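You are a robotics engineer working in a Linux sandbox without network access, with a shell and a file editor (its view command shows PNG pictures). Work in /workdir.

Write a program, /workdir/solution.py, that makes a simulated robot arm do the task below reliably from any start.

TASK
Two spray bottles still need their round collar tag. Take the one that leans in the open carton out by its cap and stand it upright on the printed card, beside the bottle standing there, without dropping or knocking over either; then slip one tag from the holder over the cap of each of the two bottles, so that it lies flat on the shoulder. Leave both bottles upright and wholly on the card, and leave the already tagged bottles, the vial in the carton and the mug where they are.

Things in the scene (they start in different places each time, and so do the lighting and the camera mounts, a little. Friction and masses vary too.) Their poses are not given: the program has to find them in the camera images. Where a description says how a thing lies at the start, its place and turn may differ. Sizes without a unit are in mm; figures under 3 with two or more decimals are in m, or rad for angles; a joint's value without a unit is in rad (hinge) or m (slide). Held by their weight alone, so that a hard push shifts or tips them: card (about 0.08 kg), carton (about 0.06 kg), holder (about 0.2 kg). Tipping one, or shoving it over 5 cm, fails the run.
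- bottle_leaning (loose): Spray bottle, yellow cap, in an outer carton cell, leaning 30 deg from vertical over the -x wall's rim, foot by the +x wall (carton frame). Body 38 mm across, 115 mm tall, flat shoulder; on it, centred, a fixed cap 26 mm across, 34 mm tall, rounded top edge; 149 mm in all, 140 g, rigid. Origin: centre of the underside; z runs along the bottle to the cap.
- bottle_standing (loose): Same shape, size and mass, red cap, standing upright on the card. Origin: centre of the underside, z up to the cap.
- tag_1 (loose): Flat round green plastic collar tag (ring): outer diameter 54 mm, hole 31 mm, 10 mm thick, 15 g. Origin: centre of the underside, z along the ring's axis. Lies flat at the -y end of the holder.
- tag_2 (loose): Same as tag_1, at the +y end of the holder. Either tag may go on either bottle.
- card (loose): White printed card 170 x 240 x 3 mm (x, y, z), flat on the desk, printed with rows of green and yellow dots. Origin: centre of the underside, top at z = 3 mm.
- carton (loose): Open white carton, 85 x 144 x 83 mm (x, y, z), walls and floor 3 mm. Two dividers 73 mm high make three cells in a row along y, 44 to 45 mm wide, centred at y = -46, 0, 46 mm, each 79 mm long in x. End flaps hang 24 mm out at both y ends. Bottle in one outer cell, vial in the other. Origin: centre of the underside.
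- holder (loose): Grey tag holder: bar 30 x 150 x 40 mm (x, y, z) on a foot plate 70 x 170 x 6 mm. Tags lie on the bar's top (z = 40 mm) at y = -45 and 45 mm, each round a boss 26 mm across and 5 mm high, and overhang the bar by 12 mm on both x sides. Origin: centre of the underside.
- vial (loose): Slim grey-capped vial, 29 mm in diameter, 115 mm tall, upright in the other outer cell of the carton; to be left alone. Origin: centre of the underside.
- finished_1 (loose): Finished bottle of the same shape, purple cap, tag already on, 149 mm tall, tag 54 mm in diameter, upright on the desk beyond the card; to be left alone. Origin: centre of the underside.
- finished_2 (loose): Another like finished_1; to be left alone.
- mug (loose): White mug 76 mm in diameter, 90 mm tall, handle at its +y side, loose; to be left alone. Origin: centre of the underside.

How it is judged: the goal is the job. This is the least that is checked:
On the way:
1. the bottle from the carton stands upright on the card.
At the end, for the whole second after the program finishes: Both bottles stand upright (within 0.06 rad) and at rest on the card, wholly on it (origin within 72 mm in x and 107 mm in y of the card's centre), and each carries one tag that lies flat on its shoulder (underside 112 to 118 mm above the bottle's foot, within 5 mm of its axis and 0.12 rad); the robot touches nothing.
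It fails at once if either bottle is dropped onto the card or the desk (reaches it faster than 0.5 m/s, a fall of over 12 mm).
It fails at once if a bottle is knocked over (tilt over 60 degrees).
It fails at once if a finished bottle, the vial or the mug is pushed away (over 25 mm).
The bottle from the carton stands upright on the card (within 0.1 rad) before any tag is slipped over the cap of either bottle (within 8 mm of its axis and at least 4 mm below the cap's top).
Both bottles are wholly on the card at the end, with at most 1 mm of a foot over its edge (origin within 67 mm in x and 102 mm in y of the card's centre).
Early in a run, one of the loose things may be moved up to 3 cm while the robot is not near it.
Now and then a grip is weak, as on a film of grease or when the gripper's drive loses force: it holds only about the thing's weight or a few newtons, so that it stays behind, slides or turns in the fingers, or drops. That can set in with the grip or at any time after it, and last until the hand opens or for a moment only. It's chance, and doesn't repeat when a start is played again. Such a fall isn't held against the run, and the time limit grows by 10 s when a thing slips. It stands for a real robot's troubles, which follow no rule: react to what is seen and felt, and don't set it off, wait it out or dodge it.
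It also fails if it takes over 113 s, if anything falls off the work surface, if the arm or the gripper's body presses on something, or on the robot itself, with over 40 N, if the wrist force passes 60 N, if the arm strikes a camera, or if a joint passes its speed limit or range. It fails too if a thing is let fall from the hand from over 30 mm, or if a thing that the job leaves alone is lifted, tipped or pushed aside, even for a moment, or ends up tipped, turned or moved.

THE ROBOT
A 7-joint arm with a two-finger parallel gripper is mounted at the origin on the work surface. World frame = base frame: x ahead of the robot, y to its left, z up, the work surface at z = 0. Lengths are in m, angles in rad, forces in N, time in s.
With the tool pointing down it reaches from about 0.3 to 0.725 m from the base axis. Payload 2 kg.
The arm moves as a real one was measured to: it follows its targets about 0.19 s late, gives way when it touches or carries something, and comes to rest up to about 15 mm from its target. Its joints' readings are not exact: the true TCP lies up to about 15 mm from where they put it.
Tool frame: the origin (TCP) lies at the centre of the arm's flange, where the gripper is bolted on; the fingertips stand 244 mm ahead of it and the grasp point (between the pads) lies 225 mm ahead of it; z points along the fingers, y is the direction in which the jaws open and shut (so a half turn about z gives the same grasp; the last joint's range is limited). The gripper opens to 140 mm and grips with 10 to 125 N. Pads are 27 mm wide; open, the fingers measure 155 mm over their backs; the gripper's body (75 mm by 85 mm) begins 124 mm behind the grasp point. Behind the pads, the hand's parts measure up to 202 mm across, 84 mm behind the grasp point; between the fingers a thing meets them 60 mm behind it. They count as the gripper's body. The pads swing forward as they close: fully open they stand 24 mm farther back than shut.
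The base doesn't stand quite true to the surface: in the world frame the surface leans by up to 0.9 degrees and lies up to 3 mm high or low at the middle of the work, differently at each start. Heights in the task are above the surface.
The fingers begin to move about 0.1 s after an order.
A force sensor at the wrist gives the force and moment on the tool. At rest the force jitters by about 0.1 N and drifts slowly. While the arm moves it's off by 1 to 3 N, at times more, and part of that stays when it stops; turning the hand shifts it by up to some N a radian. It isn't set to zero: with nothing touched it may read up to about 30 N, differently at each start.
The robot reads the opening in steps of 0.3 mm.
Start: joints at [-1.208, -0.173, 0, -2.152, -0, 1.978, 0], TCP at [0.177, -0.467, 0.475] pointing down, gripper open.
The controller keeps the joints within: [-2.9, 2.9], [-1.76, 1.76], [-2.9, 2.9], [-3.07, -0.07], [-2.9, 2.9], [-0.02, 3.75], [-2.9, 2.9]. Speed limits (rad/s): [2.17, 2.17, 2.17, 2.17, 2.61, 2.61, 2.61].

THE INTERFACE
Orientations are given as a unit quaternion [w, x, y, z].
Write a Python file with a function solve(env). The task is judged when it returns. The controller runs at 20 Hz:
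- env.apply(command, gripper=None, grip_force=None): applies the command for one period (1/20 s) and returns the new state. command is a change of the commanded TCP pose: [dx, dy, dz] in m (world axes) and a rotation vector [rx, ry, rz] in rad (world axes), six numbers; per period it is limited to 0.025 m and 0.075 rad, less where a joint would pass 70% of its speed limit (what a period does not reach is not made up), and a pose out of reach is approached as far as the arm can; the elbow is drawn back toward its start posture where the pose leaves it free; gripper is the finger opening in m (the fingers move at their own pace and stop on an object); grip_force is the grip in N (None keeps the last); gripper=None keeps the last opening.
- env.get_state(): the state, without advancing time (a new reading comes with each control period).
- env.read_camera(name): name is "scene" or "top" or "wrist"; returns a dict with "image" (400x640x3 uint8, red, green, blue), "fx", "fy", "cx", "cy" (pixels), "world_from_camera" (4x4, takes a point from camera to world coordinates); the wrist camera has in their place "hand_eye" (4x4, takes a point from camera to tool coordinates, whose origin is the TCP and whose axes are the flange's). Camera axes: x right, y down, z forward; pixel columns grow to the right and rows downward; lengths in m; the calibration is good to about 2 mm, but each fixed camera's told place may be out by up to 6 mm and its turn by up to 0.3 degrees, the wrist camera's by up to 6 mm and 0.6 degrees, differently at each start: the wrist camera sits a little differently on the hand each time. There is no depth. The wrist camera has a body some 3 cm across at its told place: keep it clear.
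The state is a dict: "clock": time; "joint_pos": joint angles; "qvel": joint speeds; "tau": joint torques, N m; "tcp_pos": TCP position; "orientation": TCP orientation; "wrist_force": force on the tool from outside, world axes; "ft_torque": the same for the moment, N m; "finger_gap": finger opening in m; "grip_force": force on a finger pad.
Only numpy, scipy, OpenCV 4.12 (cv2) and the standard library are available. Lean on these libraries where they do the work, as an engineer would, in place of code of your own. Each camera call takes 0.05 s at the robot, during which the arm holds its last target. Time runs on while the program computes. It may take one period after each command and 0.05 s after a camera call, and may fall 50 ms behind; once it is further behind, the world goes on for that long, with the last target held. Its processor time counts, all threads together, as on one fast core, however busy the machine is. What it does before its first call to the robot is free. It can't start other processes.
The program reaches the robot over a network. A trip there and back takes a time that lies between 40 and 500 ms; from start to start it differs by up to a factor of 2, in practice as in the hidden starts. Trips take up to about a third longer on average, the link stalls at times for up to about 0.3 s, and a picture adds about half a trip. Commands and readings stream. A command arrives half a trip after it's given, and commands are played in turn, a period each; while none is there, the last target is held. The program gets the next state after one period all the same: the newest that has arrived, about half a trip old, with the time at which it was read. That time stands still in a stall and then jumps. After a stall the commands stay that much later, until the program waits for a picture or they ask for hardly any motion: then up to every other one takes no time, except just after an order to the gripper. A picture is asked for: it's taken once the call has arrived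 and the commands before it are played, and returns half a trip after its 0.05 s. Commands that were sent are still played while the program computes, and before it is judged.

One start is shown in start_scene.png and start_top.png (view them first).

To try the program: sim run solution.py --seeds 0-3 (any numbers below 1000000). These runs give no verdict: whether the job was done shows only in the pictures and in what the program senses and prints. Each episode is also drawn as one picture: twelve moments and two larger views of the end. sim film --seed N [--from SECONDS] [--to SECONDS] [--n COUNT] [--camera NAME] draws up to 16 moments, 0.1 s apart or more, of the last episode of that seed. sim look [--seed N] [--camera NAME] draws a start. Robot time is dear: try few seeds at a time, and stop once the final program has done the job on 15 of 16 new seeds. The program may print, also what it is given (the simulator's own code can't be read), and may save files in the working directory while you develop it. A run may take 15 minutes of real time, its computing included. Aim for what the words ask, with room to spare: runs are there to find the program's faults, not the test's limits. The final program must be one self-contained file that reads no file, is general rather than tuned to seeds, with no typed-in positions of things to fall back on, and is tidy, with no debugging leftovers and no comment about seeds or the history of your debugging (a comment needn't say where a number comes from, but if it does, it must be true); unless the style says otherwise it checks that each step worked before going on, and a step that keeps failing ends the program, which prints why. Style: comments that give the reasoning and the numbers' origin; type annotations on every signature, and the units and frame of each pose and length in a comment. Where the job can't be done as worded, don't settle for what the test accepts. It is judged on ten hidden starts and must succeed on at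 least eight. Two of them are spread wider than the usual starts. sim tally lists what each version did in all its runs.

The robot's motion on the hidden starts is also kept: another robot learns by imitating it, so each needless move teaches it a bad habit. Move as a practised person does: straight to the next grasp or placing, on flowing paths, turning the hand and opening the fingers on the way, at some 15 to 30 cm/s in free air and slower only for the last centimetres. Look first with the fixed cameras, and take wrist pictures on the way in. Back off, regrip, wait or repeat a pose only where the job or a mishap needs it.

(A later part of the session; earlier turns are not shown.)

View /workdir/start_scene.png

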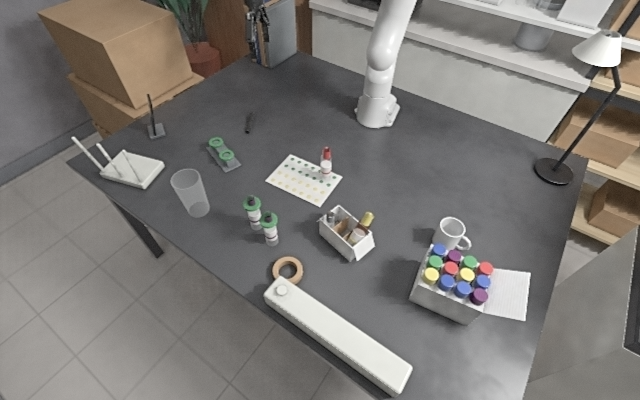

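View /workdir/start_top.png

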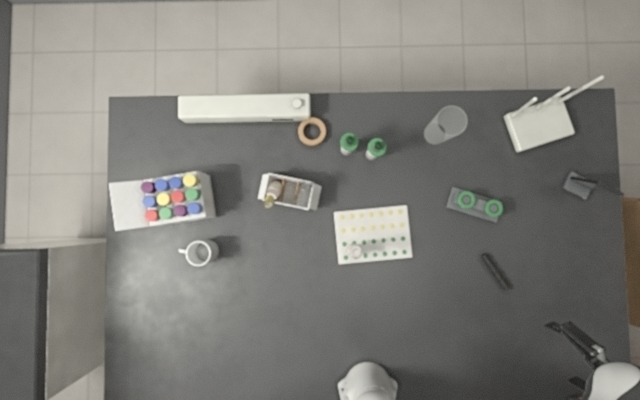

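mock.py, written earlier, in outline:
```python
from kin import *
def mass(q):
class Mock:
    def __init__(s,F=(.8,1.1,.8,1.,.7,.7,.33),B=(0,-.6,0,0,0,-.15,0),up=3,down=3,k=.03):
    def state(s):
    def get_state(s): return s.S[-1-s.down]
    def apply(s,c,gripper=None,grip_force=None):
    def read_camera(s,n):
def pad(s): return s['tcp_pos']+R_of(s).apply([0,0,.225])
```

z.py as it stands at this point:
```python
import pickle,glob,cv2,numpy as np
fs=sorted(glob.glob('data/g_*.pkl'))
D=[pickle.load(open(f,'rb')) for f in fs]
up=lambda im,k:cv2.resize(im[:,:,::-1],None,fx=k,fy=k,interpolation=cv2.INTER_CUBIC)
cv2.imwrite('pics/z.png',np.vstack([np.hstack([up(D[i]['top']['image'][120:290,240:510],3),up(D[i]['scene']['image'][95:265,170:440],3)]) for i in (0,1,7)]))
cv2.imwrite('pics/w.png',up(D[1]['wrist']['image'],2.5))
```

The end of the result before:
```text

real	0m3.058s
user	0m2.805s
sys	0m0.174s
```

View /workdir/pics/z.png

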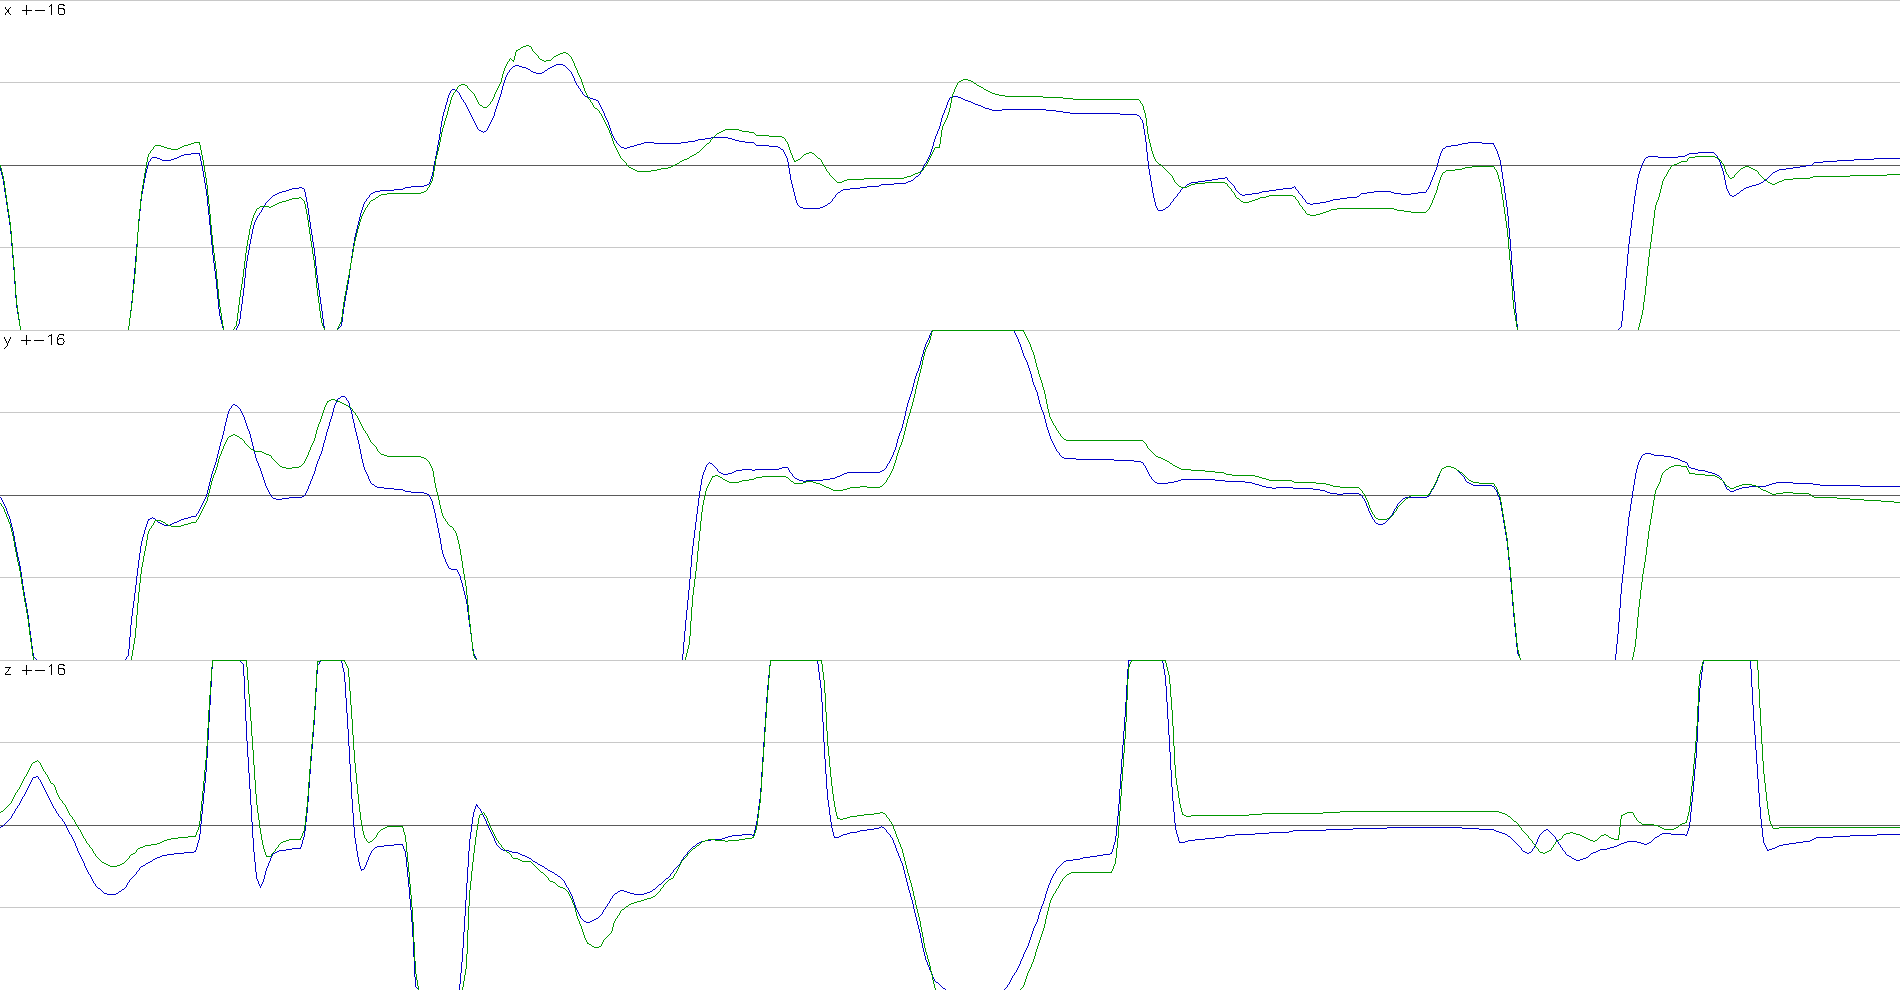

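```bash
mkdir -p /workdir/src; cd /workdir; cat > src/a_head.py <<'E'
"""Stand the leaning spray bottle on the card, then slip a collar tag over each bottle.

The fixed cameras find everything to about a centimetre. The tag's hole leaves only 2.5 mm
round the cap, so every grasp and placing is then measured with the wrist camera: the card's
dots tie its pictures together, and the finger pads tie the camera to the hand.

Units are m, rad, N and s throughout; pixels are marked px. Frames:
  world  the robot's base frame, as the joint readings or a fixed camera's calibration give it
  tool   origin at the flange, z along the fingers, y along the jaws' travel
  hand   the tool frame moved to the grasp point and turned half round x, so that z points back
         up the fingers and an upright thing held from above has no turn in it
  own    a thing's own frame from the task's description (origin on its underside, z up)
A "pose" is a 4x4 matrix from own (or hand, or camera) coordinates to the frame named.
A "stance" is a hand pose in the world as [x, y, z, yaw, pitch, roll] (intrinsic z, y, x).
"""
from __future__ import annotations

from collections import deque
from dataclasses import dataclass
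from functools import cached_property
from typing import Any, Callable, Sequence

import cv2
import numpy as np
from scipy.ndimage import uniform_filter1d
from scipy.optimize import least_squares
from scipy.spatial.transform import Rotation

Array = np.ndarray
UP = np.array([0.0, 0.0, 1.0])

# Sizes from the task's description, m, in each thing's own frame.
BODY_R, SHOULDER_Z, CAP_R, CAP_TOP_Z = 0.019, 0.115, 0.013, 0.149
CAP_MID_Z = (SHOULDER_Z + CAP_TOP_Z) / 2
TAG_R, HOLE_R, TAG_H = 0.027, 0.0155, 0.010
CARD_H, HOLDER_H, TAG_PITCH = 0.003, 0.040, 0.090
CARTON_HALF, CARTON_H, WALL, CELL_Y = np.array([0.0425, 0.072]), 0.083, 0.003, 0.046
LEAN = np.radians(30)
GRASP_DEPTH, TIP_SHUT, PAD_HALF, PAD_THICK = 0.225, 0.244, 0.0135, 0.0075
PERIOD = 0.05  # s


class StepFailed(Exception):
    """A step did not work; the message says what was seen or felt."""


# ---------------------------------------------------------------------------- geometry

def make_pose(position: Sequence[float] = (0, 0, 0), yaw: float = 0.0, pitch: float = 0.0,
              roll: float = 0.0) -> Array:
    """Pose from a position (m) and intrinsic z, y, x angles (rad)."""
    pose = np.eye(4)
    pose[:3, :3] = Rotation.from_euler("ZYX", [yaw, pitch, roll]).as_matrix()
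    pose[:3, 3] = position
    return pose


def stance_of(pose: Array) -> Array:
    """A pose as [x, y, z, yaw, pitch, roll] (m, rad), in the same frame."""
    return np.r_[pose[:3, 3], Rotation.from_matrix(pose[:3, :3]).as_euler("ZYX")]


def pose_of(stance: Array) -> Array:
    """The inverse of stance_of."""
    return make_pose(stance[:3], *stance[3:])


def transform(pose: Array, points: Array) -> Array:
    """Points (..., 3; m) taken from the pose's own frame to its parent frame."""
    return np.asarray(points) @ pose[:3, :3].T + pose[:3, 3]


def nudged(pose: Array, change: Array) -> Array:
    """The pose shifted (m) and turned (rotation vector, rad) along its own axes."""
    step = np.eye(4)
    step[:3, :3] = cv2.Rodrigues(change[3:])[0]
    step[:3, 3] = change[:3]
    return pose @ step


def twist(start: Array, end: Array) -> Array:
    """Shift (m) and rotation vector (rad) from one world pose to another, in world axes."""
    turn = Rotation.from_matrix(end[:3, :3] @ start[:3, :3].T).as_rotvec()
    return np.r_[end[:3, 3] - start[:3, 3], turn]


def wrap(angle: float) -> float:
    """The same angle within +-pi."""
    return (angle + np.pi) % (2 * np.pi) - np.pi


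def tip_reach(gap: float) -> float:
    """How far (m) the fingertips stand beyond the grasp point at an opening (m).

    The pads swing on an arc. One of 0.1 m radius, centred 4.9 mm off the middle, gives the
    24 mm of retreat at full opening that the description states.
    """
    return TIP_SHUT - GRASP_DEPTH - 0.1 + np.sqrt(0.1 ** 2 - (gap / 2 - 0.0049) ** 2)


TOOL_FROM_HAND = make_pose((0, 0, GRASP_DEPTH), roll=np.pi)
HAND_FROM_TOOL = np.linalg.inv(TOOL_FROM_HAND)

E
cat > src/b_arm.py <<'E'

# ---------------------------------------------------------------------------- the arm

# Modified Denavit-Hartenberg rows (a m, d m, alpha rad) of a Franka Panda, whose joint limits
# this arm has; with the flange 0.107 m further on they reproduce the reported TCP.
LINKS = [(0, 0.333, 0), (0, 0, -np.pi / 2), (0, 0.316, np.pi / 2), (0.0825, 0, np.pi / 2),
         (-0.0825, 0.384, -np.pi / 2), (0, 0, np.pi / 2), (0.088, 0.107, np.pi / 2)]
# The arm lags and sticks like joint springs (N m/rad) plus a spring at the flange (N/m, N m/rad)
# working against dry friction (N m). These values match logged free moves to about 2 mm.
JOINT_SPRING = np.diag([40.0, 30, 50, 25, 35, 25, 10])
FLANGE_SPRING = np.diag([750.0, 750, 750, 15, 15, 15])
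FRICTION = np.array([0.8, 1.1, 0.8, 1.0, 0.7, 0.7, 0.33])
ELBOW_PULL = 0.03 * np.array([0, 1, 1, 1, 1, 1, 0])  # share per period, fitted to the same logs
REVERSAL = 0.004  # rad of joint travel over which the friction is taken to change sides
FEEDBACK_LAG = 12  # periods from a command to its effect being read: a trip plus the arm's lag

FAST, NEAR, SLOW = 0.27, 0.12, 0.05  # m/s: free air, close to things, the last centimetres
TURN_RATE = 1.1  # rad/s, three quarters of what the controller accepts


def kinematics(joints: Array) -> tuple[Array, Array]:
    """Tool pose in the world, and its Jacobian (world axes), at the joint angles (rad)."""
    pose, frames = np.eye(4), []
    for (a, d, alpha), angle in zip(LINKS, joints):
        ca, sa, c, s = np.cos(alpha), np.sin(alpha), np.cos(angle), np.sin(angle)
        pose = pose @ np.array([[c, -s, 0, a], [s * ca, c * ca, -sa, -d * sa],
                                [s * sa, c * sa, ca, d * ca], [0, 0, 0, 1]])
        frames.append(pose)
    axes, origins = np.array(frames)[:, :3, 2], np.array(frames)[:, :3, 3]
    return pose, np.vstack([np.cross(axes, pose[:3, 3] - origins).T, axes.T])


class Arm:
    """Moves the grasp point along smooth paths, to about a millimetre of the joint readings."""

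    def __init__(self, env: Any) -> None:
        self.env = env
        self.state = env.get_state()
        self.home = self.state["joint_pos"].copy()
        self.joints = self.home.copy()  # rad: the posture that goes with the last command
        self.sent = self.hand @ HAND_FROM_TOOL  # world pose of the tool as last commanded
        self.goal = stance_of(self.hand)  # stance the hand was last told to take
        self.sliding = np.zeros(7)  # -1..1: which way each joint last moved
        self.trim = np.zeros(3)  # m, world: added to the goal to cancel sag and model error
        self.trail = deque([np.r_[self.goal[:3], self.trim]] * 2 * FEEDBACK_LAG, 2 * FEEDBACK_LAG)

    @property
    def hand(self) -> Array:
        """Hand pose in the world, from the newest joint readings."""
        pose = np.eye(4)
        pose[:3, :3] = Rotation.from_quat(self.state["orientation"], scalar_first=True).as_matrix()
        pose[:3, 3] = self.state["tcp_pos"]
        return pose @ TOOL_FROM_HAND

    @property
    def gap(self) -> float:
        """Finger opening, m."""
        return self.state["finger_gap"]

    def solve_joints(self, joints: Array, hand: Array) -> tuple[Array, Array]:
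        """One controller step from `joints` (rad) to a world hand pose: new joints, Jacobian."""
        tool, jacobian = kinematics(joints)
        inverse = np.linalg.pinv(jacobian, rcond=0.01)
        elbow = (np.eye(7) - inverse @ jacobian) @ (ELBOW_PULL * (self.home - joints))
        return joints + inverse @ twist(tool, hand @ HAND_FROM_TOOL) + elbow, jacobian

    def posture_at(self, stance: Array) -> Array:
        """Joint angles (rad) in which a straight move to the stance would end."""
        joints = self.joints
        for step in np.linspace(self.goal, stance, 20):
            joints, _ = self.solve_joints(joints, pose_of(step))
        return joints

    def step(self, stance: Array, gap: float | None = None, force: float | None = None,
             steer: bool = True) -> None:
        """Command a stance for one period; `steer` is off where contact would mislead the trim."""
        hand = pose_of(stance + np.r_[self.trim, 0, 0, 0])
        joints, jacobian = self.solve_joints(self.joints, hand)
        self.sliding = np.clip(self.sliding + (joints - self.joints) / REVERSAL, -1, 1)
        # Lead the goal by the spring stretch that the friction takes up (up to 7 mm at the pads).
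        stiffness = JOINT_SPRING + jacobian.T @ FLANGE_SPRING @ jacobian
        lead = jacobian @ np.linalg.solve(stiffness, FRICTION * self.sliding)
        tool = hand @ HAND_FROM_TOOL
        tool[:3, 3] += lead[:3]
        tool[:3, :3] = cv2.Rodrigues(lead[3:])[0] @ tool[:3, :3]
        before = self.state["clock"]
        self.state = self.env.apply(twist(self.sent, tool), gripper=gap, grip_force=force)
        self.sent, self.joints, self.goal = tool, joints, stance.copy()
        self.trail.append(np.r_[stance[:3], self.trim])
        if steer and self.state["clock"] > before:
            self.update_trim()

    def off_path(self) -> Array:
        """World vector (m) to the grasp point from the nearest point of its recent path.

        The network's delay varies, so being behind along the path is not counted as an error.
        """
        path = np.array(self.trail)[:-3, :3]
        legs, offsets = np.diff(path, axis=0), self.hand[:3, 3] - path[:-1]
        share = np.clip((offsets * legs).sum(1) / ((legs ** 2).sum(1) + 1e-12), 0, 1)
        misses = offsets - share[:, None] * legs
        return misses[np.linalg.norm(misses, axis=1).argmin()]

    def update_trim(self) -> None:
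        """Learn the standing error at low speed, allowing for trim that is still under way."""
        if np.abs(self.state["qvel"]).max() < 0.25:  # rad/s; faster, corner cutting dominates
            wanted = self.trail[-FEEDBACK_LAG][3:] - self.off_path()
            self.trim = np.clip(self.trim + TRIM_GAIN * (wanted - self.trim), -0.015, 0.015)

    def move(self, legs: Sequence[tuple[Array, float]], gap: float | None = None,
             steer: bool = True, stop: Callable[[], bool] | None = None) -> bool:
        """Flow through (stance, speed m/s) legs with rounded corners; False if `stop` ended it."""
        stances, times = [self.goal], [0.0]
        for stance, speed in legs:
            last, stance = stances[-1], stance.copy()
            change = stance - last
            # The flange swings round the grasp point when the hand tilts, so it sets the pace too.
            flange = twist(pose_of(last) @ HAND_FROM_TOOL, pose_of(stance) @ HAND_FROM_TOOL)[:3]
            times.append(times[-1] + max(np.linalg.norm(change[:3]) / speed,
                                         np.linalg.norm(flange) / FAST,
                                         np.linalg.norm(change[3:]) / TURN_RATE, PERIOD))
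            stances.append(stance)
        # Two running means (0.35 s and 0.15 s) ease the ends and cut corners by 2 cm at most.
        clock = np.arange(-3, np.ceil(times[-1] / PERIOD) + 5) * PERIOD
        path = np.column_stack([np.interp(clock, times, axis) for axis in np.transpose(stances)])
        for width in (7, 3):
            path = uniform_filter1d(path, width, axis=0, mode="nearest")
        for stance in path:
            self.step(stance, gap, steer=steer)
            if stop is not None and stop():
                return False
        return True

    def hold(self, until: Callable[[], bool], timeout: float, steer: bool = True) -> bool:
        """Keep the goal until the condition holds; False if `timeout` (s) passed first."""
        for _ in range(round(timeout / PERIOD)):
            if until():
                return True
            self.step(self.goal, steer=steer)
        return until()

    def picture(self, camera: str) -> dict:
        """Take a picture; the state that comes back with it is that of its moment."""
        before = self.state["clock"]
        shot = self.env.read_camera(camera)
        self.state = self.env.get_state()
        self.trail.extend([self.trail[-1]] * round((self.state["clock"] - before) / PERIOD))
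        return shot

TRIM_GAIN=0.12
E
cat > tm.py <<'E'
import sys
from mock import Mock,pad
exec(open('src/a_head.py').read()+open('src/b_arm.py').read())
from multiprocessing import Pool
def trial(a):
    global TRIM_GAIN,REVERSAL,FRICTION
    seed,TRIM_GAIN,REVERSAL,ff=a; r=np.random.default_rng(seed); F0=np.array([0.8, 1.1, 0.8, 1.0, 0.7, 0.7, 0.33]); FRICTION=F0*ff
    m=Mock(F=F0*r.uniform(.75,1.25,7),B=r.normal(0,1,7)*[.1,.6,.1,.4,.1,.15,0],up=r.integers(2,5),down=r.integers(1,4),k=r.uniform(.02,.04)); arm=Arm(m)
    sg=r.choice([-1,1]); yaw=r.uniform(.9,2.2)*sg; t=np.array([r.uniform(.42,.65),sg*r.uniform(.2,.35),.05,yaw,0,0]); b=np.array([r.uniform(.42,.62),r.uniform(-.1,.1),.157,yaw,0,0]); Z=np.array([0,0,1,0,0,0])
    arm.move([(t+Z*.1,FAST),(t,NEAR)]); arm.move([(t+Z*.12,FAST),(b+Z*.07,FAST),(b+Z*.035,NEAR)]); arm.picture('')
    b[:2]+=r.normal(0,.003,2); n0=len(m.S)
    arm.move([(b+Z*.008,SLOW)]); n=len(m.S)
    ok=arm.hold(lambda:np.linalg.norm(arm.hand[:2,3]-b[:2])<.0012 and arm.hand[2,3]<b[2]+.016,3); w=(len(m.S)-n)*.05
    arm.move([(b-Z*.034,SLOW)]); arm.hold(lambda:False,.6)
    P=np.array([pad(s) for s in m.S[n0:]])-b[:3]; e=np.linalg.norm(P[:,:2],axis=1)
    return e[np.argmax(P[:,2]<0)]*1e3,e[P[:,2]<0].max()*1e3,w,abs(P[-1,2]+.034)*1e3
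if __name__=='__main__':
  with Pool(4) as p:
    for cfg in [(0.,.004,1),(.12,.004,0),(.06,.004,1),(.12,.004,1),(.06,.008,.8),(.12,.008,.8),(.12,.004,.7),(.2,.008,.6)]:
        o=np.array(p.map(trial,[(s,)+cfg for s in range(24)])); print(cfg,o.mean(0).round(2),o.max(0).round(2))
E
time OMP_NUM_THREADS=1 python3 tm.py
```

```text
(0.0, 0.004, 1) [1.77 2.1  2.05 1.42] [4.57 4.59 3.   3.1 ]
(0.12, 0.004, 0) [1.03 1.18 0.24 1.65] [2.38 2.56 2.05 4.05]
(0.06, 0.004, 1) [0.81 0.97 0.17 0.59] [1.53 1.58 2.1  1.33]
(0.12, 0.004, 1) [0.94 1.07 0.16 0.43] [1.49 1.57 1.6  1.08]
(0.06, 0.008, 0.8) [0.9  1.04 0.18 0.43] [1.35 1.41 1.7  1.59]
(0.12, 0.008, 0.8) [0.96 1.1  0.16 0.37] [1.28 1.64 1.4  1.52]
(0.12, 0.004, 0.7) [0.92 1.03 0.14 0.41] [1.23 1.37 1.25 1.78]
(0.2, 0.008, 0.6) [1.12 1.23 0.14 0.42] [1.57 1.72 0.95 2.09]

real	0m32.475s
user	1m46.876s
sys	0m0.270s
```

```bash
cd /workdir; python3 - <<'E'
s=open('src/b_arm.py').read()
s=s.replace("\nTRIM_GAIN=0.12\n","").replace("REVERSAL = 0.004 ","REVERSAL = 0.006 ")
s=s.replace("FEEDBACK_LAG = 12","FRICTION_SHARE = 0.8  # fed forward; a little short, since too much makes the arm hunt\nTRIM_GAIN = 0.1  # per period\nFEEDBACK_LAG = 12").replace("FRICTION * self.sliding","FRICTION_SHARE * FRICTION * self.sliding")
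open('src/b_arm.py','w').write(s)
E
cat > src/c_vision.py <<'E'

# ---------------------------------------------------------------------------- pictures

class View:
    """One picture, with its camera's pose in the world (or whichever frame it is given in)."""

    def __init__(self, shot: dict, camera: Array) -> None:
        self.camera = camera
        self.focal = np.array([shot["fx"], shot["fy"]])  # px
        self.centre = np.array([shot["cx"], shot["cy"]])  # px
        rgb = shot["image"].astype(np.float32) + 8  # the offset tames colour noise in the dark
        # Most of every picture is the grey desk, so the median tint is that of the light.
        sparse = rgb[::8, ::8].reshape(-1, 3)
        tint = np.median(sparse / sparse.mean(1, keepdims=True), axis=0)
        self.r, self.g, self.b = (plane / t for plane, t in zip(cv2.split(rgb), tint))
        self.grey = (self.r + self.g + self.b) / 3

    @cached_property
    def red(self) -> Array:
        """Redness in grey levels. Differences of channels keep a blurred edge where it is."""
        return self.r - np.maximum(self.g, self.b)

    @cached_property
    def green(self) -> Array:
        """Greenness in grey levels."""
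        return self.g - np.maximum(self.r, self.b)

    @cached_property
    def yellow(self) -> Array:
        """Yellowness in grey levels; the last term keeps out the brown of bottle and dividers."""
        return np.minimum(self.r, self.g) - self.b - 0.5 * np.abs(self.r - self.g)

    def hue(self, colour: str) -> Array:
        """A colour's strength relative to the brightness: about 0.3 on caps, tags and dots."""
        return getattr(self, colour) / self.grey

    def project(self, points: Array) -> Array:
        """Pixels (..., 2) of points (..., 3; m) given in the frame of the camera's pose."""
        local = (points - self.camera[:3, 3]) @ self.camera[:3, :3]
        return local[..., :2] / local[..., 2:] * self.focal + self.centre

    def at_height(self, pixel: Array, z: float) -> Array:
        """The point (m) at height z (m) on a pixel's ray."""
        ray = self.camera[:3, :3] @ np.r_[(pixel - self.centre) / self.focal, 1]
        return self.camera[:3, 3] + ray * (z - self.camera[2, 3]) / ray[2]

    def eye_in(self, pose: Array) -> Array:
        """The camera's place (m) in the own frame of a thing at the pose."""
        return (self.camera[:3, 3] - pose[:3, 3]) @ pose[:3, :3]


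def sample(field: Array, pixels: Array) -> Array:
    """Bilinear values of an image at pixels (..., n, 2); zero outside it."""
    flat = pixels.astype(np.float32).reshape(-1, pixels.shape[-2], 2)
    return cv2.remap(field, flat, None, cv2.INTER_LINEAR).reshape(pixels.shape[:-1])


def blur(field: Array, sigma: float) -> Array:
    """Gaussian blur, sigma in px."""
    return cv2.GaussianBlur(field, (0, 0), sigma)


def blobs(field: Array, level: float, areas: tuple[float, float]) -> list[Array]:
    """Centres (px) of the patches above a level whose area (px^2) is within the range."""
    _, _, stats, centres = cv2.connectedComponentsWithStats((field > level).astype(np.uint8))
    return [centre for centre, area in zip(centres[1:], stats[1:, cv2.CC_STAT_AREA])
            if areas[0] <= area <= areas[1]]


def spread(half: float, step: float) -> Array:
    """Evenly spaced values from -half to half, zero among them."""
    count = int(round(half / step))
    return np.arange(-count, count + 1) * step


def grid(xs: Sequence[float], ys: Sequence[float], zs: Sequence[float] = (0.0,)) -> Array:
    """All combinations of the coordinates, as points (n, 3)."""
    return np.stack(np.meshgrid(xs, ys, zs, indexing="ij"), -1).reshape(-1, 3)


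def search(view: View, fields: Sequence[tuple[Array, Array]], poses: Sequence[Array],
           shifts: Array) -> tuple[Array, float]:
    """The best of the poses, each tried at all shifts (m, own axes), and its score.

    `fields` pairs an image with the thing's points (m, own frame) at which it should be high;
    the score is the sum of the mean values there.
    """
    best, best_score = poses[0], -np.inf
    for pose in poses:
        moved = shifts @ pose[:3, :3].T
        scores = sum(sample(field, view.project(transform(pose, points) + moved[:, None])).mean(1)
                     for field, points in fields)
        if scores.max() > best_score:
            best, best_score = nudged(pose, np.r_[shifts[scores.argmax()], 0, 0, 0]), scores.max()
    return best, float(best_score)


def adjust(start: Array, prior: Array, sigma: Sequence[float],
           errors: Callable[[Array], Array]) -> Array:
    """The pose that robustly minimises errors(pose), which are in units of their noise.

    It is held to the prior pose by `sigma`: shift (m) and turn (rad) along the prior's axes.
    """
    def residuals(x: Array) -> Array:
        e = errors(nudged(prior, x * sigma))
        return np.r_[np.sign(e) * np.sqrt(4 * np.log1p(e ** 2 / 4)), x]  # Cauchy loss on data only

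    x0 = twist(np.eye(4), np.linalg.inv(prior) @ start) / sigma
    return nudged(prior, least_squares(residuals, x0, method="lm", ftol=1e-3).x * sigma)


def arc(radius: float, z: float | Array, angles: Array, outward: float | None = None) -> Array:
    """Edge elements on a circle round the own z axis, as rows [point, tangent, outward] (m).

    "Outward" points to where the image is lower: radially out, or along z with the given sign.
    """
    radial = np.column_stack([np.cos(angles), np.sin(angles), 0 * angles])
    points = radial * radius + np.multiply.outer(z, UP)
    return np.hstack([points, np.cross(UP, radial),
                      radial if outward is None else np.tile(outward * UP, (len(angles), 1))])


def line(start: Sequence[float], end: Sequence[float], outward: Sequence[float], n: int) -> Array:
    """Edge elements on a straight line (m, own frame), in the form that arc() gives."""
    points = np.linspace(start, end, n + 2)[1:-1]
    along = np.subtract(end, start) / np.linalg.norm(np.subtract(end, start))
    return np.hstack([points, np.tile(along, (n, 1)), np.tile(outward, (n, 1))])


def edge_pixels(view: View, pose: Array, edges: Array) -> tuple[Array, Array]:
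    """Where edge elements appear (px), and their unit normals there, pointing outward."""
    pixels, ahead, out = (view.project(transform(pose, edges[:, :3] + 1e-4 * step))
                          for step in (0, edges[:, 3:6], edges[:, 6:]))
    normals = (ahead - pixels)[:, ::-1] * [1, -1]
    normals /= np.linalg.norm(normals, axis=1, keepdims=True) + 1e-12
    return pixels, normals * np.sign((normals * (out - pixels)).sum(1, keepdims=True))


def fit_edges(view: View, field: Array, outline: Callable[[Array], Array], prior: Array,
              sigma: Sequence[float], reaches: Sequence[float] = (4, 2.5)) -> tuple[Array, float]:
    """Snap an outline to the steepest falls of an image within `reaches` (px), round by round.

    outline(eye) gives the edge elements seen from a camera place (m, own frame). Returns the
    pose and the share of the outline that found an edge within 1 px.
    """
    pose = prior
    for reach in reaches:
        edges = outline(view.eye_in(pose))
        pixels, normals = edge_pixels(view, pose, edges)
        offsets = spread(reach + 1, 0.25)
        profile = sample(field, pixels[:, None] + offsets[:, None] * normals[:, None])
        fall = uniform_filter1d(profile[:, :-8] - profile[:, 8:], 3, axis=1)  # over 2 px
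        strength, found = fall.max(1), offsets[4:-4][fall.argmax(1)]
        weight = np.clip(strength / max(np.percentile(strength, 70), 3.0), 0, 1)
        weight[np.abs(found) >= reach] = 0  # the fall goes on beyond the search: not an edge
        targets = pixels + found[:, None] * normals

        def misses(pose: Array) -> Array:
            return ((view.project(transform(pose, edges[:, :3])) - targets) * normals).sum(1)

        pose = adjust(pose, prior, sigma, lambda p: misses(p) * weight / 0.4)  # 0.4 px of noise
    return pose, float(np.mean((np.abs(misses(pose)) < 1) & (weight > 0.25)))


# ---------------------------------------------------------------------------- finding things

def calibrate_wrist(shot: dict, gap: float) -> Array:
    """The wrist camera's pose in the hand frame, shifted until the finger pads are where seen.

    The told pose may be out by 6 mm and 0.6 degrees, 8 mm in all at the pads. A pure shift
    cancels both there, and the pads are where accuracy is needed.
    """
    view = View(shot, HAND_FROM_TOOL @ shot["hand_eye"])
    tip, edges = -tip_reach(gap), []
    for side in (-1, 1):
        inner, outer = side * gap / 2, side * (gap / 2 + PAD_THICK)
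        edges += [line((-PAD_HALF, inner, tip), (PAD_HALF, inner, tip), -UP, 16),
                  line((-PAD_HALF, inner, tip), (-PAD_HALF, outer, tip), -UP, 8),
                  line((-PAD_HALF, outer, tip), (-PAD_HALF, outer, tip + 0.03), (-1, 0, 0), 12),
                  line((PAD_HALF, inner, tip), (PAD_HALF, inner, tip + 0.03), (1, 0, 0), 12)]
    edges = np.vstack(edges)
    _, normals = edge_pixels(view, np.eye(4), edges)
    smooth = blur(view.grey, 0.7)
    shift = np.zeros(3)
    for half, step in ((0.010, 0.001), (0.001, 0.00025)):
        shifts = shift + grid(*[spread(half, step)] * 3)
        pixels = view.project(edges[:, :3] + shifts[:, None])
        # The pads may be lighter or darker than the desk; the root keeps glints from ruling.
        contrast = np.abs(sample(smooth, pixels + normals) - sample(smooth, pixels - normals))
        shift = shifts[np.sqrt(contrast).mean(1).argmax()]
    return make_pose(-shift) @ view.camera


# The card's dots (m, card frame), measured in wrist pictures against the card's stated size:
# four rows 44 mm apart of seven dots 32 mm apart, the two rows at -x green, the others yellow.
DOTS = grid(np.arange(-1.5, 2) * 0.044, np.arange(-3, 4) * 0.032, [CARD_H])


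def search_card(view: View, guess: Array, window: float, turn: float) -> tuple[Array, float]:
    """Rough card pose within `window` (m) and `turn` (rad) of a guess, and a score near 0.2."""
    dot = view.focal[0] * 0.007 / np.linalg.norm(view.eye_in(guess))  # a dot's radius, px
    green, yellow = (blur(np.clip(view.hue(c), 0, 0.3), 0.6 * dot) for c in ("green", "yellow"))
    between = grid([-0.044, 0, 0.044], np.arange(-2.5, 3) * 0.032, [CARD_H])
    fields = [(green, DOTS[:14]), (yellow, DOTS[14:]), (-green - yellow, between)]
    pose = guess
    for window, step, turn, notch in ((window, 0.007, turn, 0.09), (0.006, 0.002, 0.06, 0.02)):
        poses = [pose @ make_pose(yaw=yaw) for yaw in spread(turn, notch)]
        pose, score = search(view, fields, poses, grid(*[spread(window, step)] * 2))
    return pose, score


def fit_card(view: View, guess: Array, window: float) -> Array:
    """The card's pose from a wrist picture, good to about 0.3 mm relative to the camera."""
    pose, _ = search_card(view, guess, window, 4 * window)
    ink = blur((view.g - view.b) / view.g, 0.8)  # both inks lack blue; shadows do not count
    radius = view.focal[0] * 0.007 / np.linalg.norm(view.eye_in(pose))  # px
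    half = int(2 * radius)
    seen, centres = [], []
    for dot, pixel in zip(DOTS, view.project(transform(pose, DOTS))):
        left, top = np.round(pixel).astype(int) - half
        patch = ink[max(top, 0):top + 2 * half + 1, max(left, 0):left + 2 * half + 1]
        if patch.shape != (2 * half + 1,) * 2 or np.ptp(patch) < 0.1:
            continue
        paper = np.percentile(patch, 25)
        weights = np.clip((patch - paper) / (patch.max() - paper) - 0.35, 0, 0.3) / 0.3
        moments = cv2.moments(weights)
        # A whole dot is a compact disc, whose second moment is area^2 / (2 pi).
        area, compact = moments["m00"], moments["mu20"] + moments["mu02"]
        if 0.4 < area / (np.pi * radius ** 2) < 1.8 and compact < 1.2 * area ** 2 / (2 * np.pi):
            seen.append(dot)
            centres.append((left + moments["m10"] / area, top + moments["m01"] / area))
    if len(seen) < 8:
        raise StepFailed(f"only {len(seen)} of the card's dots are in sight")
    seen, centres = np.array(seen), np.array(centres)

    def misses(pose: Array) -> Array:
        return (view.project(transform(pose, seen)) - centres).ravel()

    # Desk lean, joint errors and camera mount tilt the card by some 0.02 rad as it is seen.
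    prior, sigma = pose, (0.02, 0.02, 0.02, 0.02, 0.02, 0.1)
    for noise in (2.0, 0.3, 0.07):  # px
        pose = adjust(pose, prior, sigma, lambda p: misses(p) / noise)
    if np.median(np.abs(misses(pose))) > 0.3:
        raise StepFailed("the dots in sight do not fit the card")
    return pose


def rim_edges(inset: float, sign: float) -> Array:
    """Edge elements round the carton's rim (own frame), `inset` (m) in from its outside."""
    (x, y), z = CARTON_HALF - inset, CARTON_H
    return np.vstack([line((s * x, -y, z), (s * x, y, z), (s * sign, 0, 0), 24) for s in (-1, 1)]
                     + [line((-x, s * y, z), (x, s * y, z), (0, s * sign, 0), 12) for s in (-1, 1)])


def search_carton(view: View, poses: Sequence[Array], shifts: Array) -> tuple[Array, float]:
    """The carton pose that best lays its rim on thin bright lines; the score is near 0.15."""
    level = np.log(view.grey)
    ridge = np.clip(blur(level, 0.9) - blur(level, 3.0), -0.25, 0.25)
    return search(view, [(ridge, rim_edges(WALL / 2, 1)[:, :3])], poses, shifts)


def fit_carton(view: View, guess: Array) -> Array:
    """The carton's pose from a wrist picture; it may have been moved 3 cm since the guess."""
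    turned = [guess @ make_pose(yaw=yaw) for yaw in spread(0.1, 0.05)]
    pose, _ = search_carton(view, turned, grid(spread(0.054, 0.003), spread(0.054, 0.003)))
    turned = [pose @ make_pose(yaw=yaw) for yaw in spread(0.04, 0.02)]
    pose, _ = search_carton(view, turned, grid(spread(0.016, 0.002), spread(0.006, 0.002),
                                               spread(0.02, 0.004)))
    rim = np.vstack([rim_edges(0, 1), rim_edges(WALL, -1)])
    pose, share = fit_edges(view, view.grey, lambda eye: rim, pose,
                            (0.01, 0.01, 0.01, 0.01, 0.01, 0.05), (2.5, 1.5))
    if share < 0.35:
        raise StepFailed(f"only {share:.0%} of the carton's rim is in sight")
    return pose


def leaning_bottle(cell: float) -> Array:
    """The bottle's pose in the carton frame, leaning in the cell at y = `cell` (m).

    Its foot's low edge is on the floor, and its side lies on the inner edge of the -x rim.
    """
    low_edge = -CARTON_HALF[0] + WALL + (CARTON_H - WALL) * np.tan(LEAN)
    return make_pose((low_edge + BODY_R * np.cos(LEAN), cell, WALL + BODY_R * np.sin(LEAN)),
                     pitch=-LEAN)


def cap_edges(eye: Array) -> Array:
    """The outline of the cap's coloured outer wall as seen from `eye` (m, bottle frame).

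    In the pictures the cap has no lid, and from within some 35 degrees of its axis the inside
    looks pale: then the near half of the top edge bounds the colour, else the far half does.
    """
    facing, distance = np.arctan2(eye[1], eye[0]), np.hypot(eye[0], eye[1])
    half = np.arccos(CAP_R / max(distance, 1.5 * CAP_R))
    near = facing + np.linspace(-0.8, 0.8, 24) * half
    edges = [arc(CAP_R, SHOULDER_Z, near, -1)]
    if np.arctan2(distance, eye[2] - CAP_TOP_Z) < np.radians(35):
        edges.append(arc(CAP_R, CAP_TOP_Z, near, 1))
    edges.append(arc(CAP_R, CAP_TOP_Z, near + np.pi))
    for angle in (facing - half, facing + half):
        radial = np.array([np.cos(angle), np.sin(angle), 0])
        edges.append(line(CAP_R * radial + SHOULDER_Z * UP, CAP_R * radial + CAP_TOP_Z * UP,
                          radial, 12))
    return np.vstack(edges)


def fit_bottle(view: View, colour: str, poses: Sequence[Array], shifts: Array,
               sigma: Sequence[float]) -> Array:
    """A bottle's pose from its cap in a wrist picture; sigma is about the cap's middle."""
    eye = view.eye_in(poses[0])
    angles = np.arctan2(eye[1], eye[0]) + np.linspace(-1, 1, 7)
    to_cap = make_pose(CAP_MID_Z * UP)
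    wall = np.vstack([arc(CAP_R, z, angles)[:, :3] for z in (-0.01, 0, 0.01)])
    around = np.vstack([arc(CAP_R + 0.004, -0.021, 1.4 * angles - 0.4 * angles[3])[:, :3]])
    hue = np.clip(view.hue(colour), 0, 0.3)
    pose, score = search(view, [(hue, wall), (-hue, around)], [p @ to_cap for p in poses], shifts)
    pose, share = fit_edges(view, getattr(view, colour),
                            lambda eye: cap_edges(eye + CAP_MID_Z * UP) - np.r_[CAP_MID_Z * UP, [0] * 6],
                            pose, sigma)
    DBG.append((view, pose @ np.linalg.inv(to_cap), cap_edges, colour, score, share))
    if score < 0.03 or share < 0.4:
        raise StepFailed(f"the {colour} cap is not where it should be")
    return pose @ np.linalg.inv(to_cap)


def tag_edges(eye: Array) -> Array:
    """The outline of the green ring as seen from `eye` (m, tag frame)."""
    angles = np.linspace(0, 2 * np.pi, 48, endpoint=False)
    toward = np.cos(angles) * eye[0] + np.sin(angles) * eye[1]
    # Where a wall of the ring faces the camera, the green reaches down to the underside.
    outer = arc(TAG_R, np.where(toward > TAG_R, 0, TAG_H), angles)
    inner = arc(HOLE_R, np.where(toward < HOLE_R, 0, TAG_H), angles)
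    inner[:, 6:] *= -1
    return np.vstack([outer, inner])


def fit_tag(view: View, poses: Sequence[Array], shifts: Array, sigma: Sequence[float]) -> Array:
    """A tag's pose from a wrist picture, starting from the best of the poses and shifts (m)."""
    angles = np.linspace(0, 2 * np.pi, 16, endpoint=False)
    ring = arc((TAG_R + HOLE_R) / 2, TAG_H, angles)[:, :3]
    clear = np.vstack([arc(r, TAG_H / 2, angles[::2])[:, :3] for r in (0.006, TAG_R + 0.007)])
    hue = np.clip(view.hue("green"), 0, 0.25)
    pose, score = search(view, [(hue, ring), (-hue, clear)], poses, shifts)
    pose, share = fit_edges(view, view.green, tag_edges, pose, sigma, (6, 2.5))
    DBG.append((view, pose, tag_edges, 'green', score, share))
    if score < 0.1 or share < 0.5:
        raise StepFailed("no tag is where it should be")
    return pose
DBG=[]
E
cat > dbg.py <<'E'
def sheet(items,f='pics/z.png',n=6,k=3,h=50):
    o=[]
    for v,pose,fn,col,score,share in items:
        e=fn(v.eye_in(pose)); px=v.project(transform(pose,e[:,:3])); c=np.round(px.mean(0)).astype(int)
        im=cv2.copyMakeBorder(cv2.merge([v.b,v.g,v.r]).clip(0,255).astype('u1'),400,400,400,400,0)[c[1]+400-h:c[1]+400+h,c[0]+400-h:c[0]+400+h]
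        if im.shape[:2]!=(2*h,2*h): im=np.zeros((2*h,2*h,3),'u1')
        im=cv2.resize(im,None,fx=k,fy=k,interpolation=cv2.INTER_CUBIC)
        for p in (px-c+h+.5)*k-.5: cv2.circle(im,tuple(int(a) for a in p*16),14,(255,0,0),-1,cv2.LINE_AA,4)
        cv2.putText(im,'%s %.2f %.2f'%(col,score,share),(3,14),0,.5,(0,0,255),1); o.append(im)
    while len(o)%n: o.append(o[0]*0)
    cv2.imwrite(f,np.vstack([np.hstack(o[i:i+n]) for i in range(0,len(o),n)]))
def hand_of(s):
    T=np.eye(4); T[:3,:3]=Rotation.from_quat(s['orientation'],scalar_first=True).as_matrix(); T[:3,3]=s['tcp_pos']; return T@TOOL_FROM_HAND
def fmt(p): s=stance_of(p); return np.r_[s[:3]*1e3,np.degrees(s[3:])].round(1)
np.set_printoptions(precision=2,suppress=True,linewidth=200)
E
cat > tv.py <<'E'
import pickle,glob,time,coarse
exec(''.join(open(f).read() for f in('src/a_head.py','src/b_arm.py','src/c_vision.py','dbg.py')))
for f in sorted(glob.glob('data/g_*.pkl')):
    d=pickle.load(open(f,'rb')); t=time.time(); X=calibrate_wrist(d['wrist'],.14); print((X-HAND_FROM_TOOL@d['wrist']['hand_eye'])[:3,3]*1e3,round(time.time()-t,2),end=' | ')
for f in sorted(glob.glob('data/ex_*.pkl')):
    L=[l for l in pickle.load(open(f,'rb')) if l[0]=='c']; top,sc=[View(l[2],l[2]['world_from_camera']) for l in L[:2]]
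    o=coarse.coarse(coarse.View(L[0][2]),coarse.View(L[1][2])); X=calibrate_wrist(L[2][2],.14)
    W=[View(l[2],hand_of(l[3])@X) for l in L[2:]]
    red=np.array(o['red'][1]); t=time.time(); card,s=search_card(top,make_pose((*red[:2],0)),.115,.8); print('\ncard',fmt(card),s,time.time()-t)
    _,yaw,side,g=o['carton']; cap=np.array(o['yel'][1]); carton=make_pose((cap[0]+g[0],cap[1]+g[1],0),yaw)@make_pose((.044,side*.046,0)); print(fmt(carton))
    for i in(1,2,3):
        t=time.time(); c=fit_carton(W[i],carton); t1=time.time()-t
        b=fit_bottle(W[i],'yellow',[c@leaning_bottle(-side*.046)],grid(spread(.008,.001),spread(.008,.001)),(.004,.004,.001,.03,.02,.01)); print(i,fmt(c),fmt(np.linalg.inv(c)@b@make_pose((0,0,.132))),t1,time.time()-t-t1)
    print(fmt(leaning_bottle(.046)@make_pose((0,0,.132))))
    r0=np.linalg.inv(card)@np.r_[red,1]
    for i in range(1,12):
        try:
            t=time.time(); c=fit_card(W[i],card,.05); t1=time.time()-t
            b=fit_bottle(W[i],'red',[c@make_pose((*r0[:2],CARD_H))],grid(spread(.02,.0015),spread(.02,.0015)),(.005,.005,.0003,.002,.002,.01)); print(i,fmt(c),fmt(np.linalg.inv(c)@b)[:3],round(t1,2))
        except StepFailed as e: print(i,e)
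    for i in(12,13):
      for tg in o['tags']:
        t=time.time();p=fit_tag(W[i],[make_pose((*tg[:2],.04))],grid(spread(.04,.004),spread(.04,.004)),(.01,.01,.015,.015,.015,.01)); print(i,fmt(p),time.time()-t)
sheet([d for i,d in enumerate(DBG)])
E
OMP_NUM_THREADS=1 python3 tv.py
```

View /workdir/pics/z.png

```text
[-4.5  -1.75 -3.25] 0.23 | [-3.    3.25 -2.5 ] 0.17 | [-5.5  -2.25 -0.5 ] 0.14 | [ 1.   -1.    3.25] 0.21 | [ 0.5  -0.75 -3.75] 0.11 | [ 3.25 -3.    2.75] 0.13 | [-1.   0.5 -3. ] 0.13 | [-1.   -2.75 -5.75] 0.14 | [-1.75  1.   -3.  ] 0.11 | [-1.   -4.25 -1.25] 0.14 | [-2.5   3.25  1.  ] 0.15 | [-6.  -3.5  1. ] 0.16 | [ 1.75  0.   -6.  ] 0.12 | [-0.5  -4.25 -3.75] 0.13 | [-3.   -2.   -3.25] 0.11 | [ 0.25  4.75 -6.25] 0.17 | 
card [450.3  98.8   0.   -6.3   0.    0. ] 0.16828277707099915 0.10181617736816406
[ 537.  -331.8    0.   -20.     0.     0. ]
1 [ 533.6 -346.4    4.   -18.3    0.    -0. ] [-42.9 -46.  126.8  -0.  -30.   -0. ] 0.1611335277557373 0.009052276611328125
2 [ 535.7 -347.     2.3  -17.7   -0.3   -0.4] [-42.9 -44.  126.8  -0.  -30.   -0. ] 0.09500551223754883 0.012743473052978516
3 [ 531.9 -344.8    4.   -18.3    0.     0. ] [-42.  -44.  127.3   0.  -30.   -0. ] 0.08268880844116211 0.009550333023071289
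[-42.9  46.  126.8   0.  -30.    0. ]
1 only 0 of the card's dots are in sight
2 only 0 of the card's dots are in sight
3 only 0 of the card's dots are in sight
4 the dots in sight do not fit the card
5 the dots in sight do not fit the card
6 the dots in sight do not fit the card
7 the dots in sight do not fit the card
8 the dots in sight do not fit the card
9 the dots in sight do not fit the card
10 the dots in sight do not fit the card
11 the dots in sight do not fit the card
12 [661.6 277.1  35.5  -0.1  -1.9   3.5] 0.021941423416137695
12 [634.6 188.2  38.5   0.   -1.1  -0.2] 0.015811681747436523
13 [658.3 279.1  36.1  -0.1  -1.8   3.5] 0.01764655113220215
13 [631.5 189.8  39.9  -0.   -0.9   0.1] 0.02079153060913086

card [424.   22.3   0.    6.3   0.    0. ] 0.17354735732078552 0.08018970489501953
[ 439.9 -243.3    0.     4.     0.     0. ]
1 [ 442.4 -264.2    4.     5.1    0.     0. ] [-42.   48.  127.3   0.  -30.   -0. ] 0.10344195365905762 0.011617422103881836
2 [ 443.2 -262.1    4.     5.1    0.     0. ] [-42.   47.  127.3  -0.  -30.   -0. ] 0.11436915397644043 0.010313272476196289
3 [ 441.2 -261.3    8.     5.1   -0.     0. ] [-42.9  49.  126.8   0.  -30.   -0. ] 0.08137011528015137 0.009991168975830078
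[-42.9  46.  126.8   0.  -30.    0. ]
1 the dots in sight do not fit the card
2 the dots in sight do not fit the card
3 the dots in sight do not fit the card
4 the dots in sight do not fit the card
5 the dots in sight do not fit the card
6 the dots in sight do not fit the card
7 the dots in sight do not fit the card
8 the dots in sight do not fit the card
9 the dots in sight do not fit the card
10 the dots in sight do not fit the card
11 the dots in sight do not fit the card
12 [686.  257.7  30.6  -0.1  -3.1   2.6] 0.01201772689819336
12 [655.7 169.8  35.1   0.   -2.3  -1.4] 0.010431528091430664
13 [682.7 260.2  31.2  -0.   -1.6   1.8] 0.012352943420410156
13 [652.9 172.   35.    0.   -2.1  -1.5] 0.01179647445678711
```

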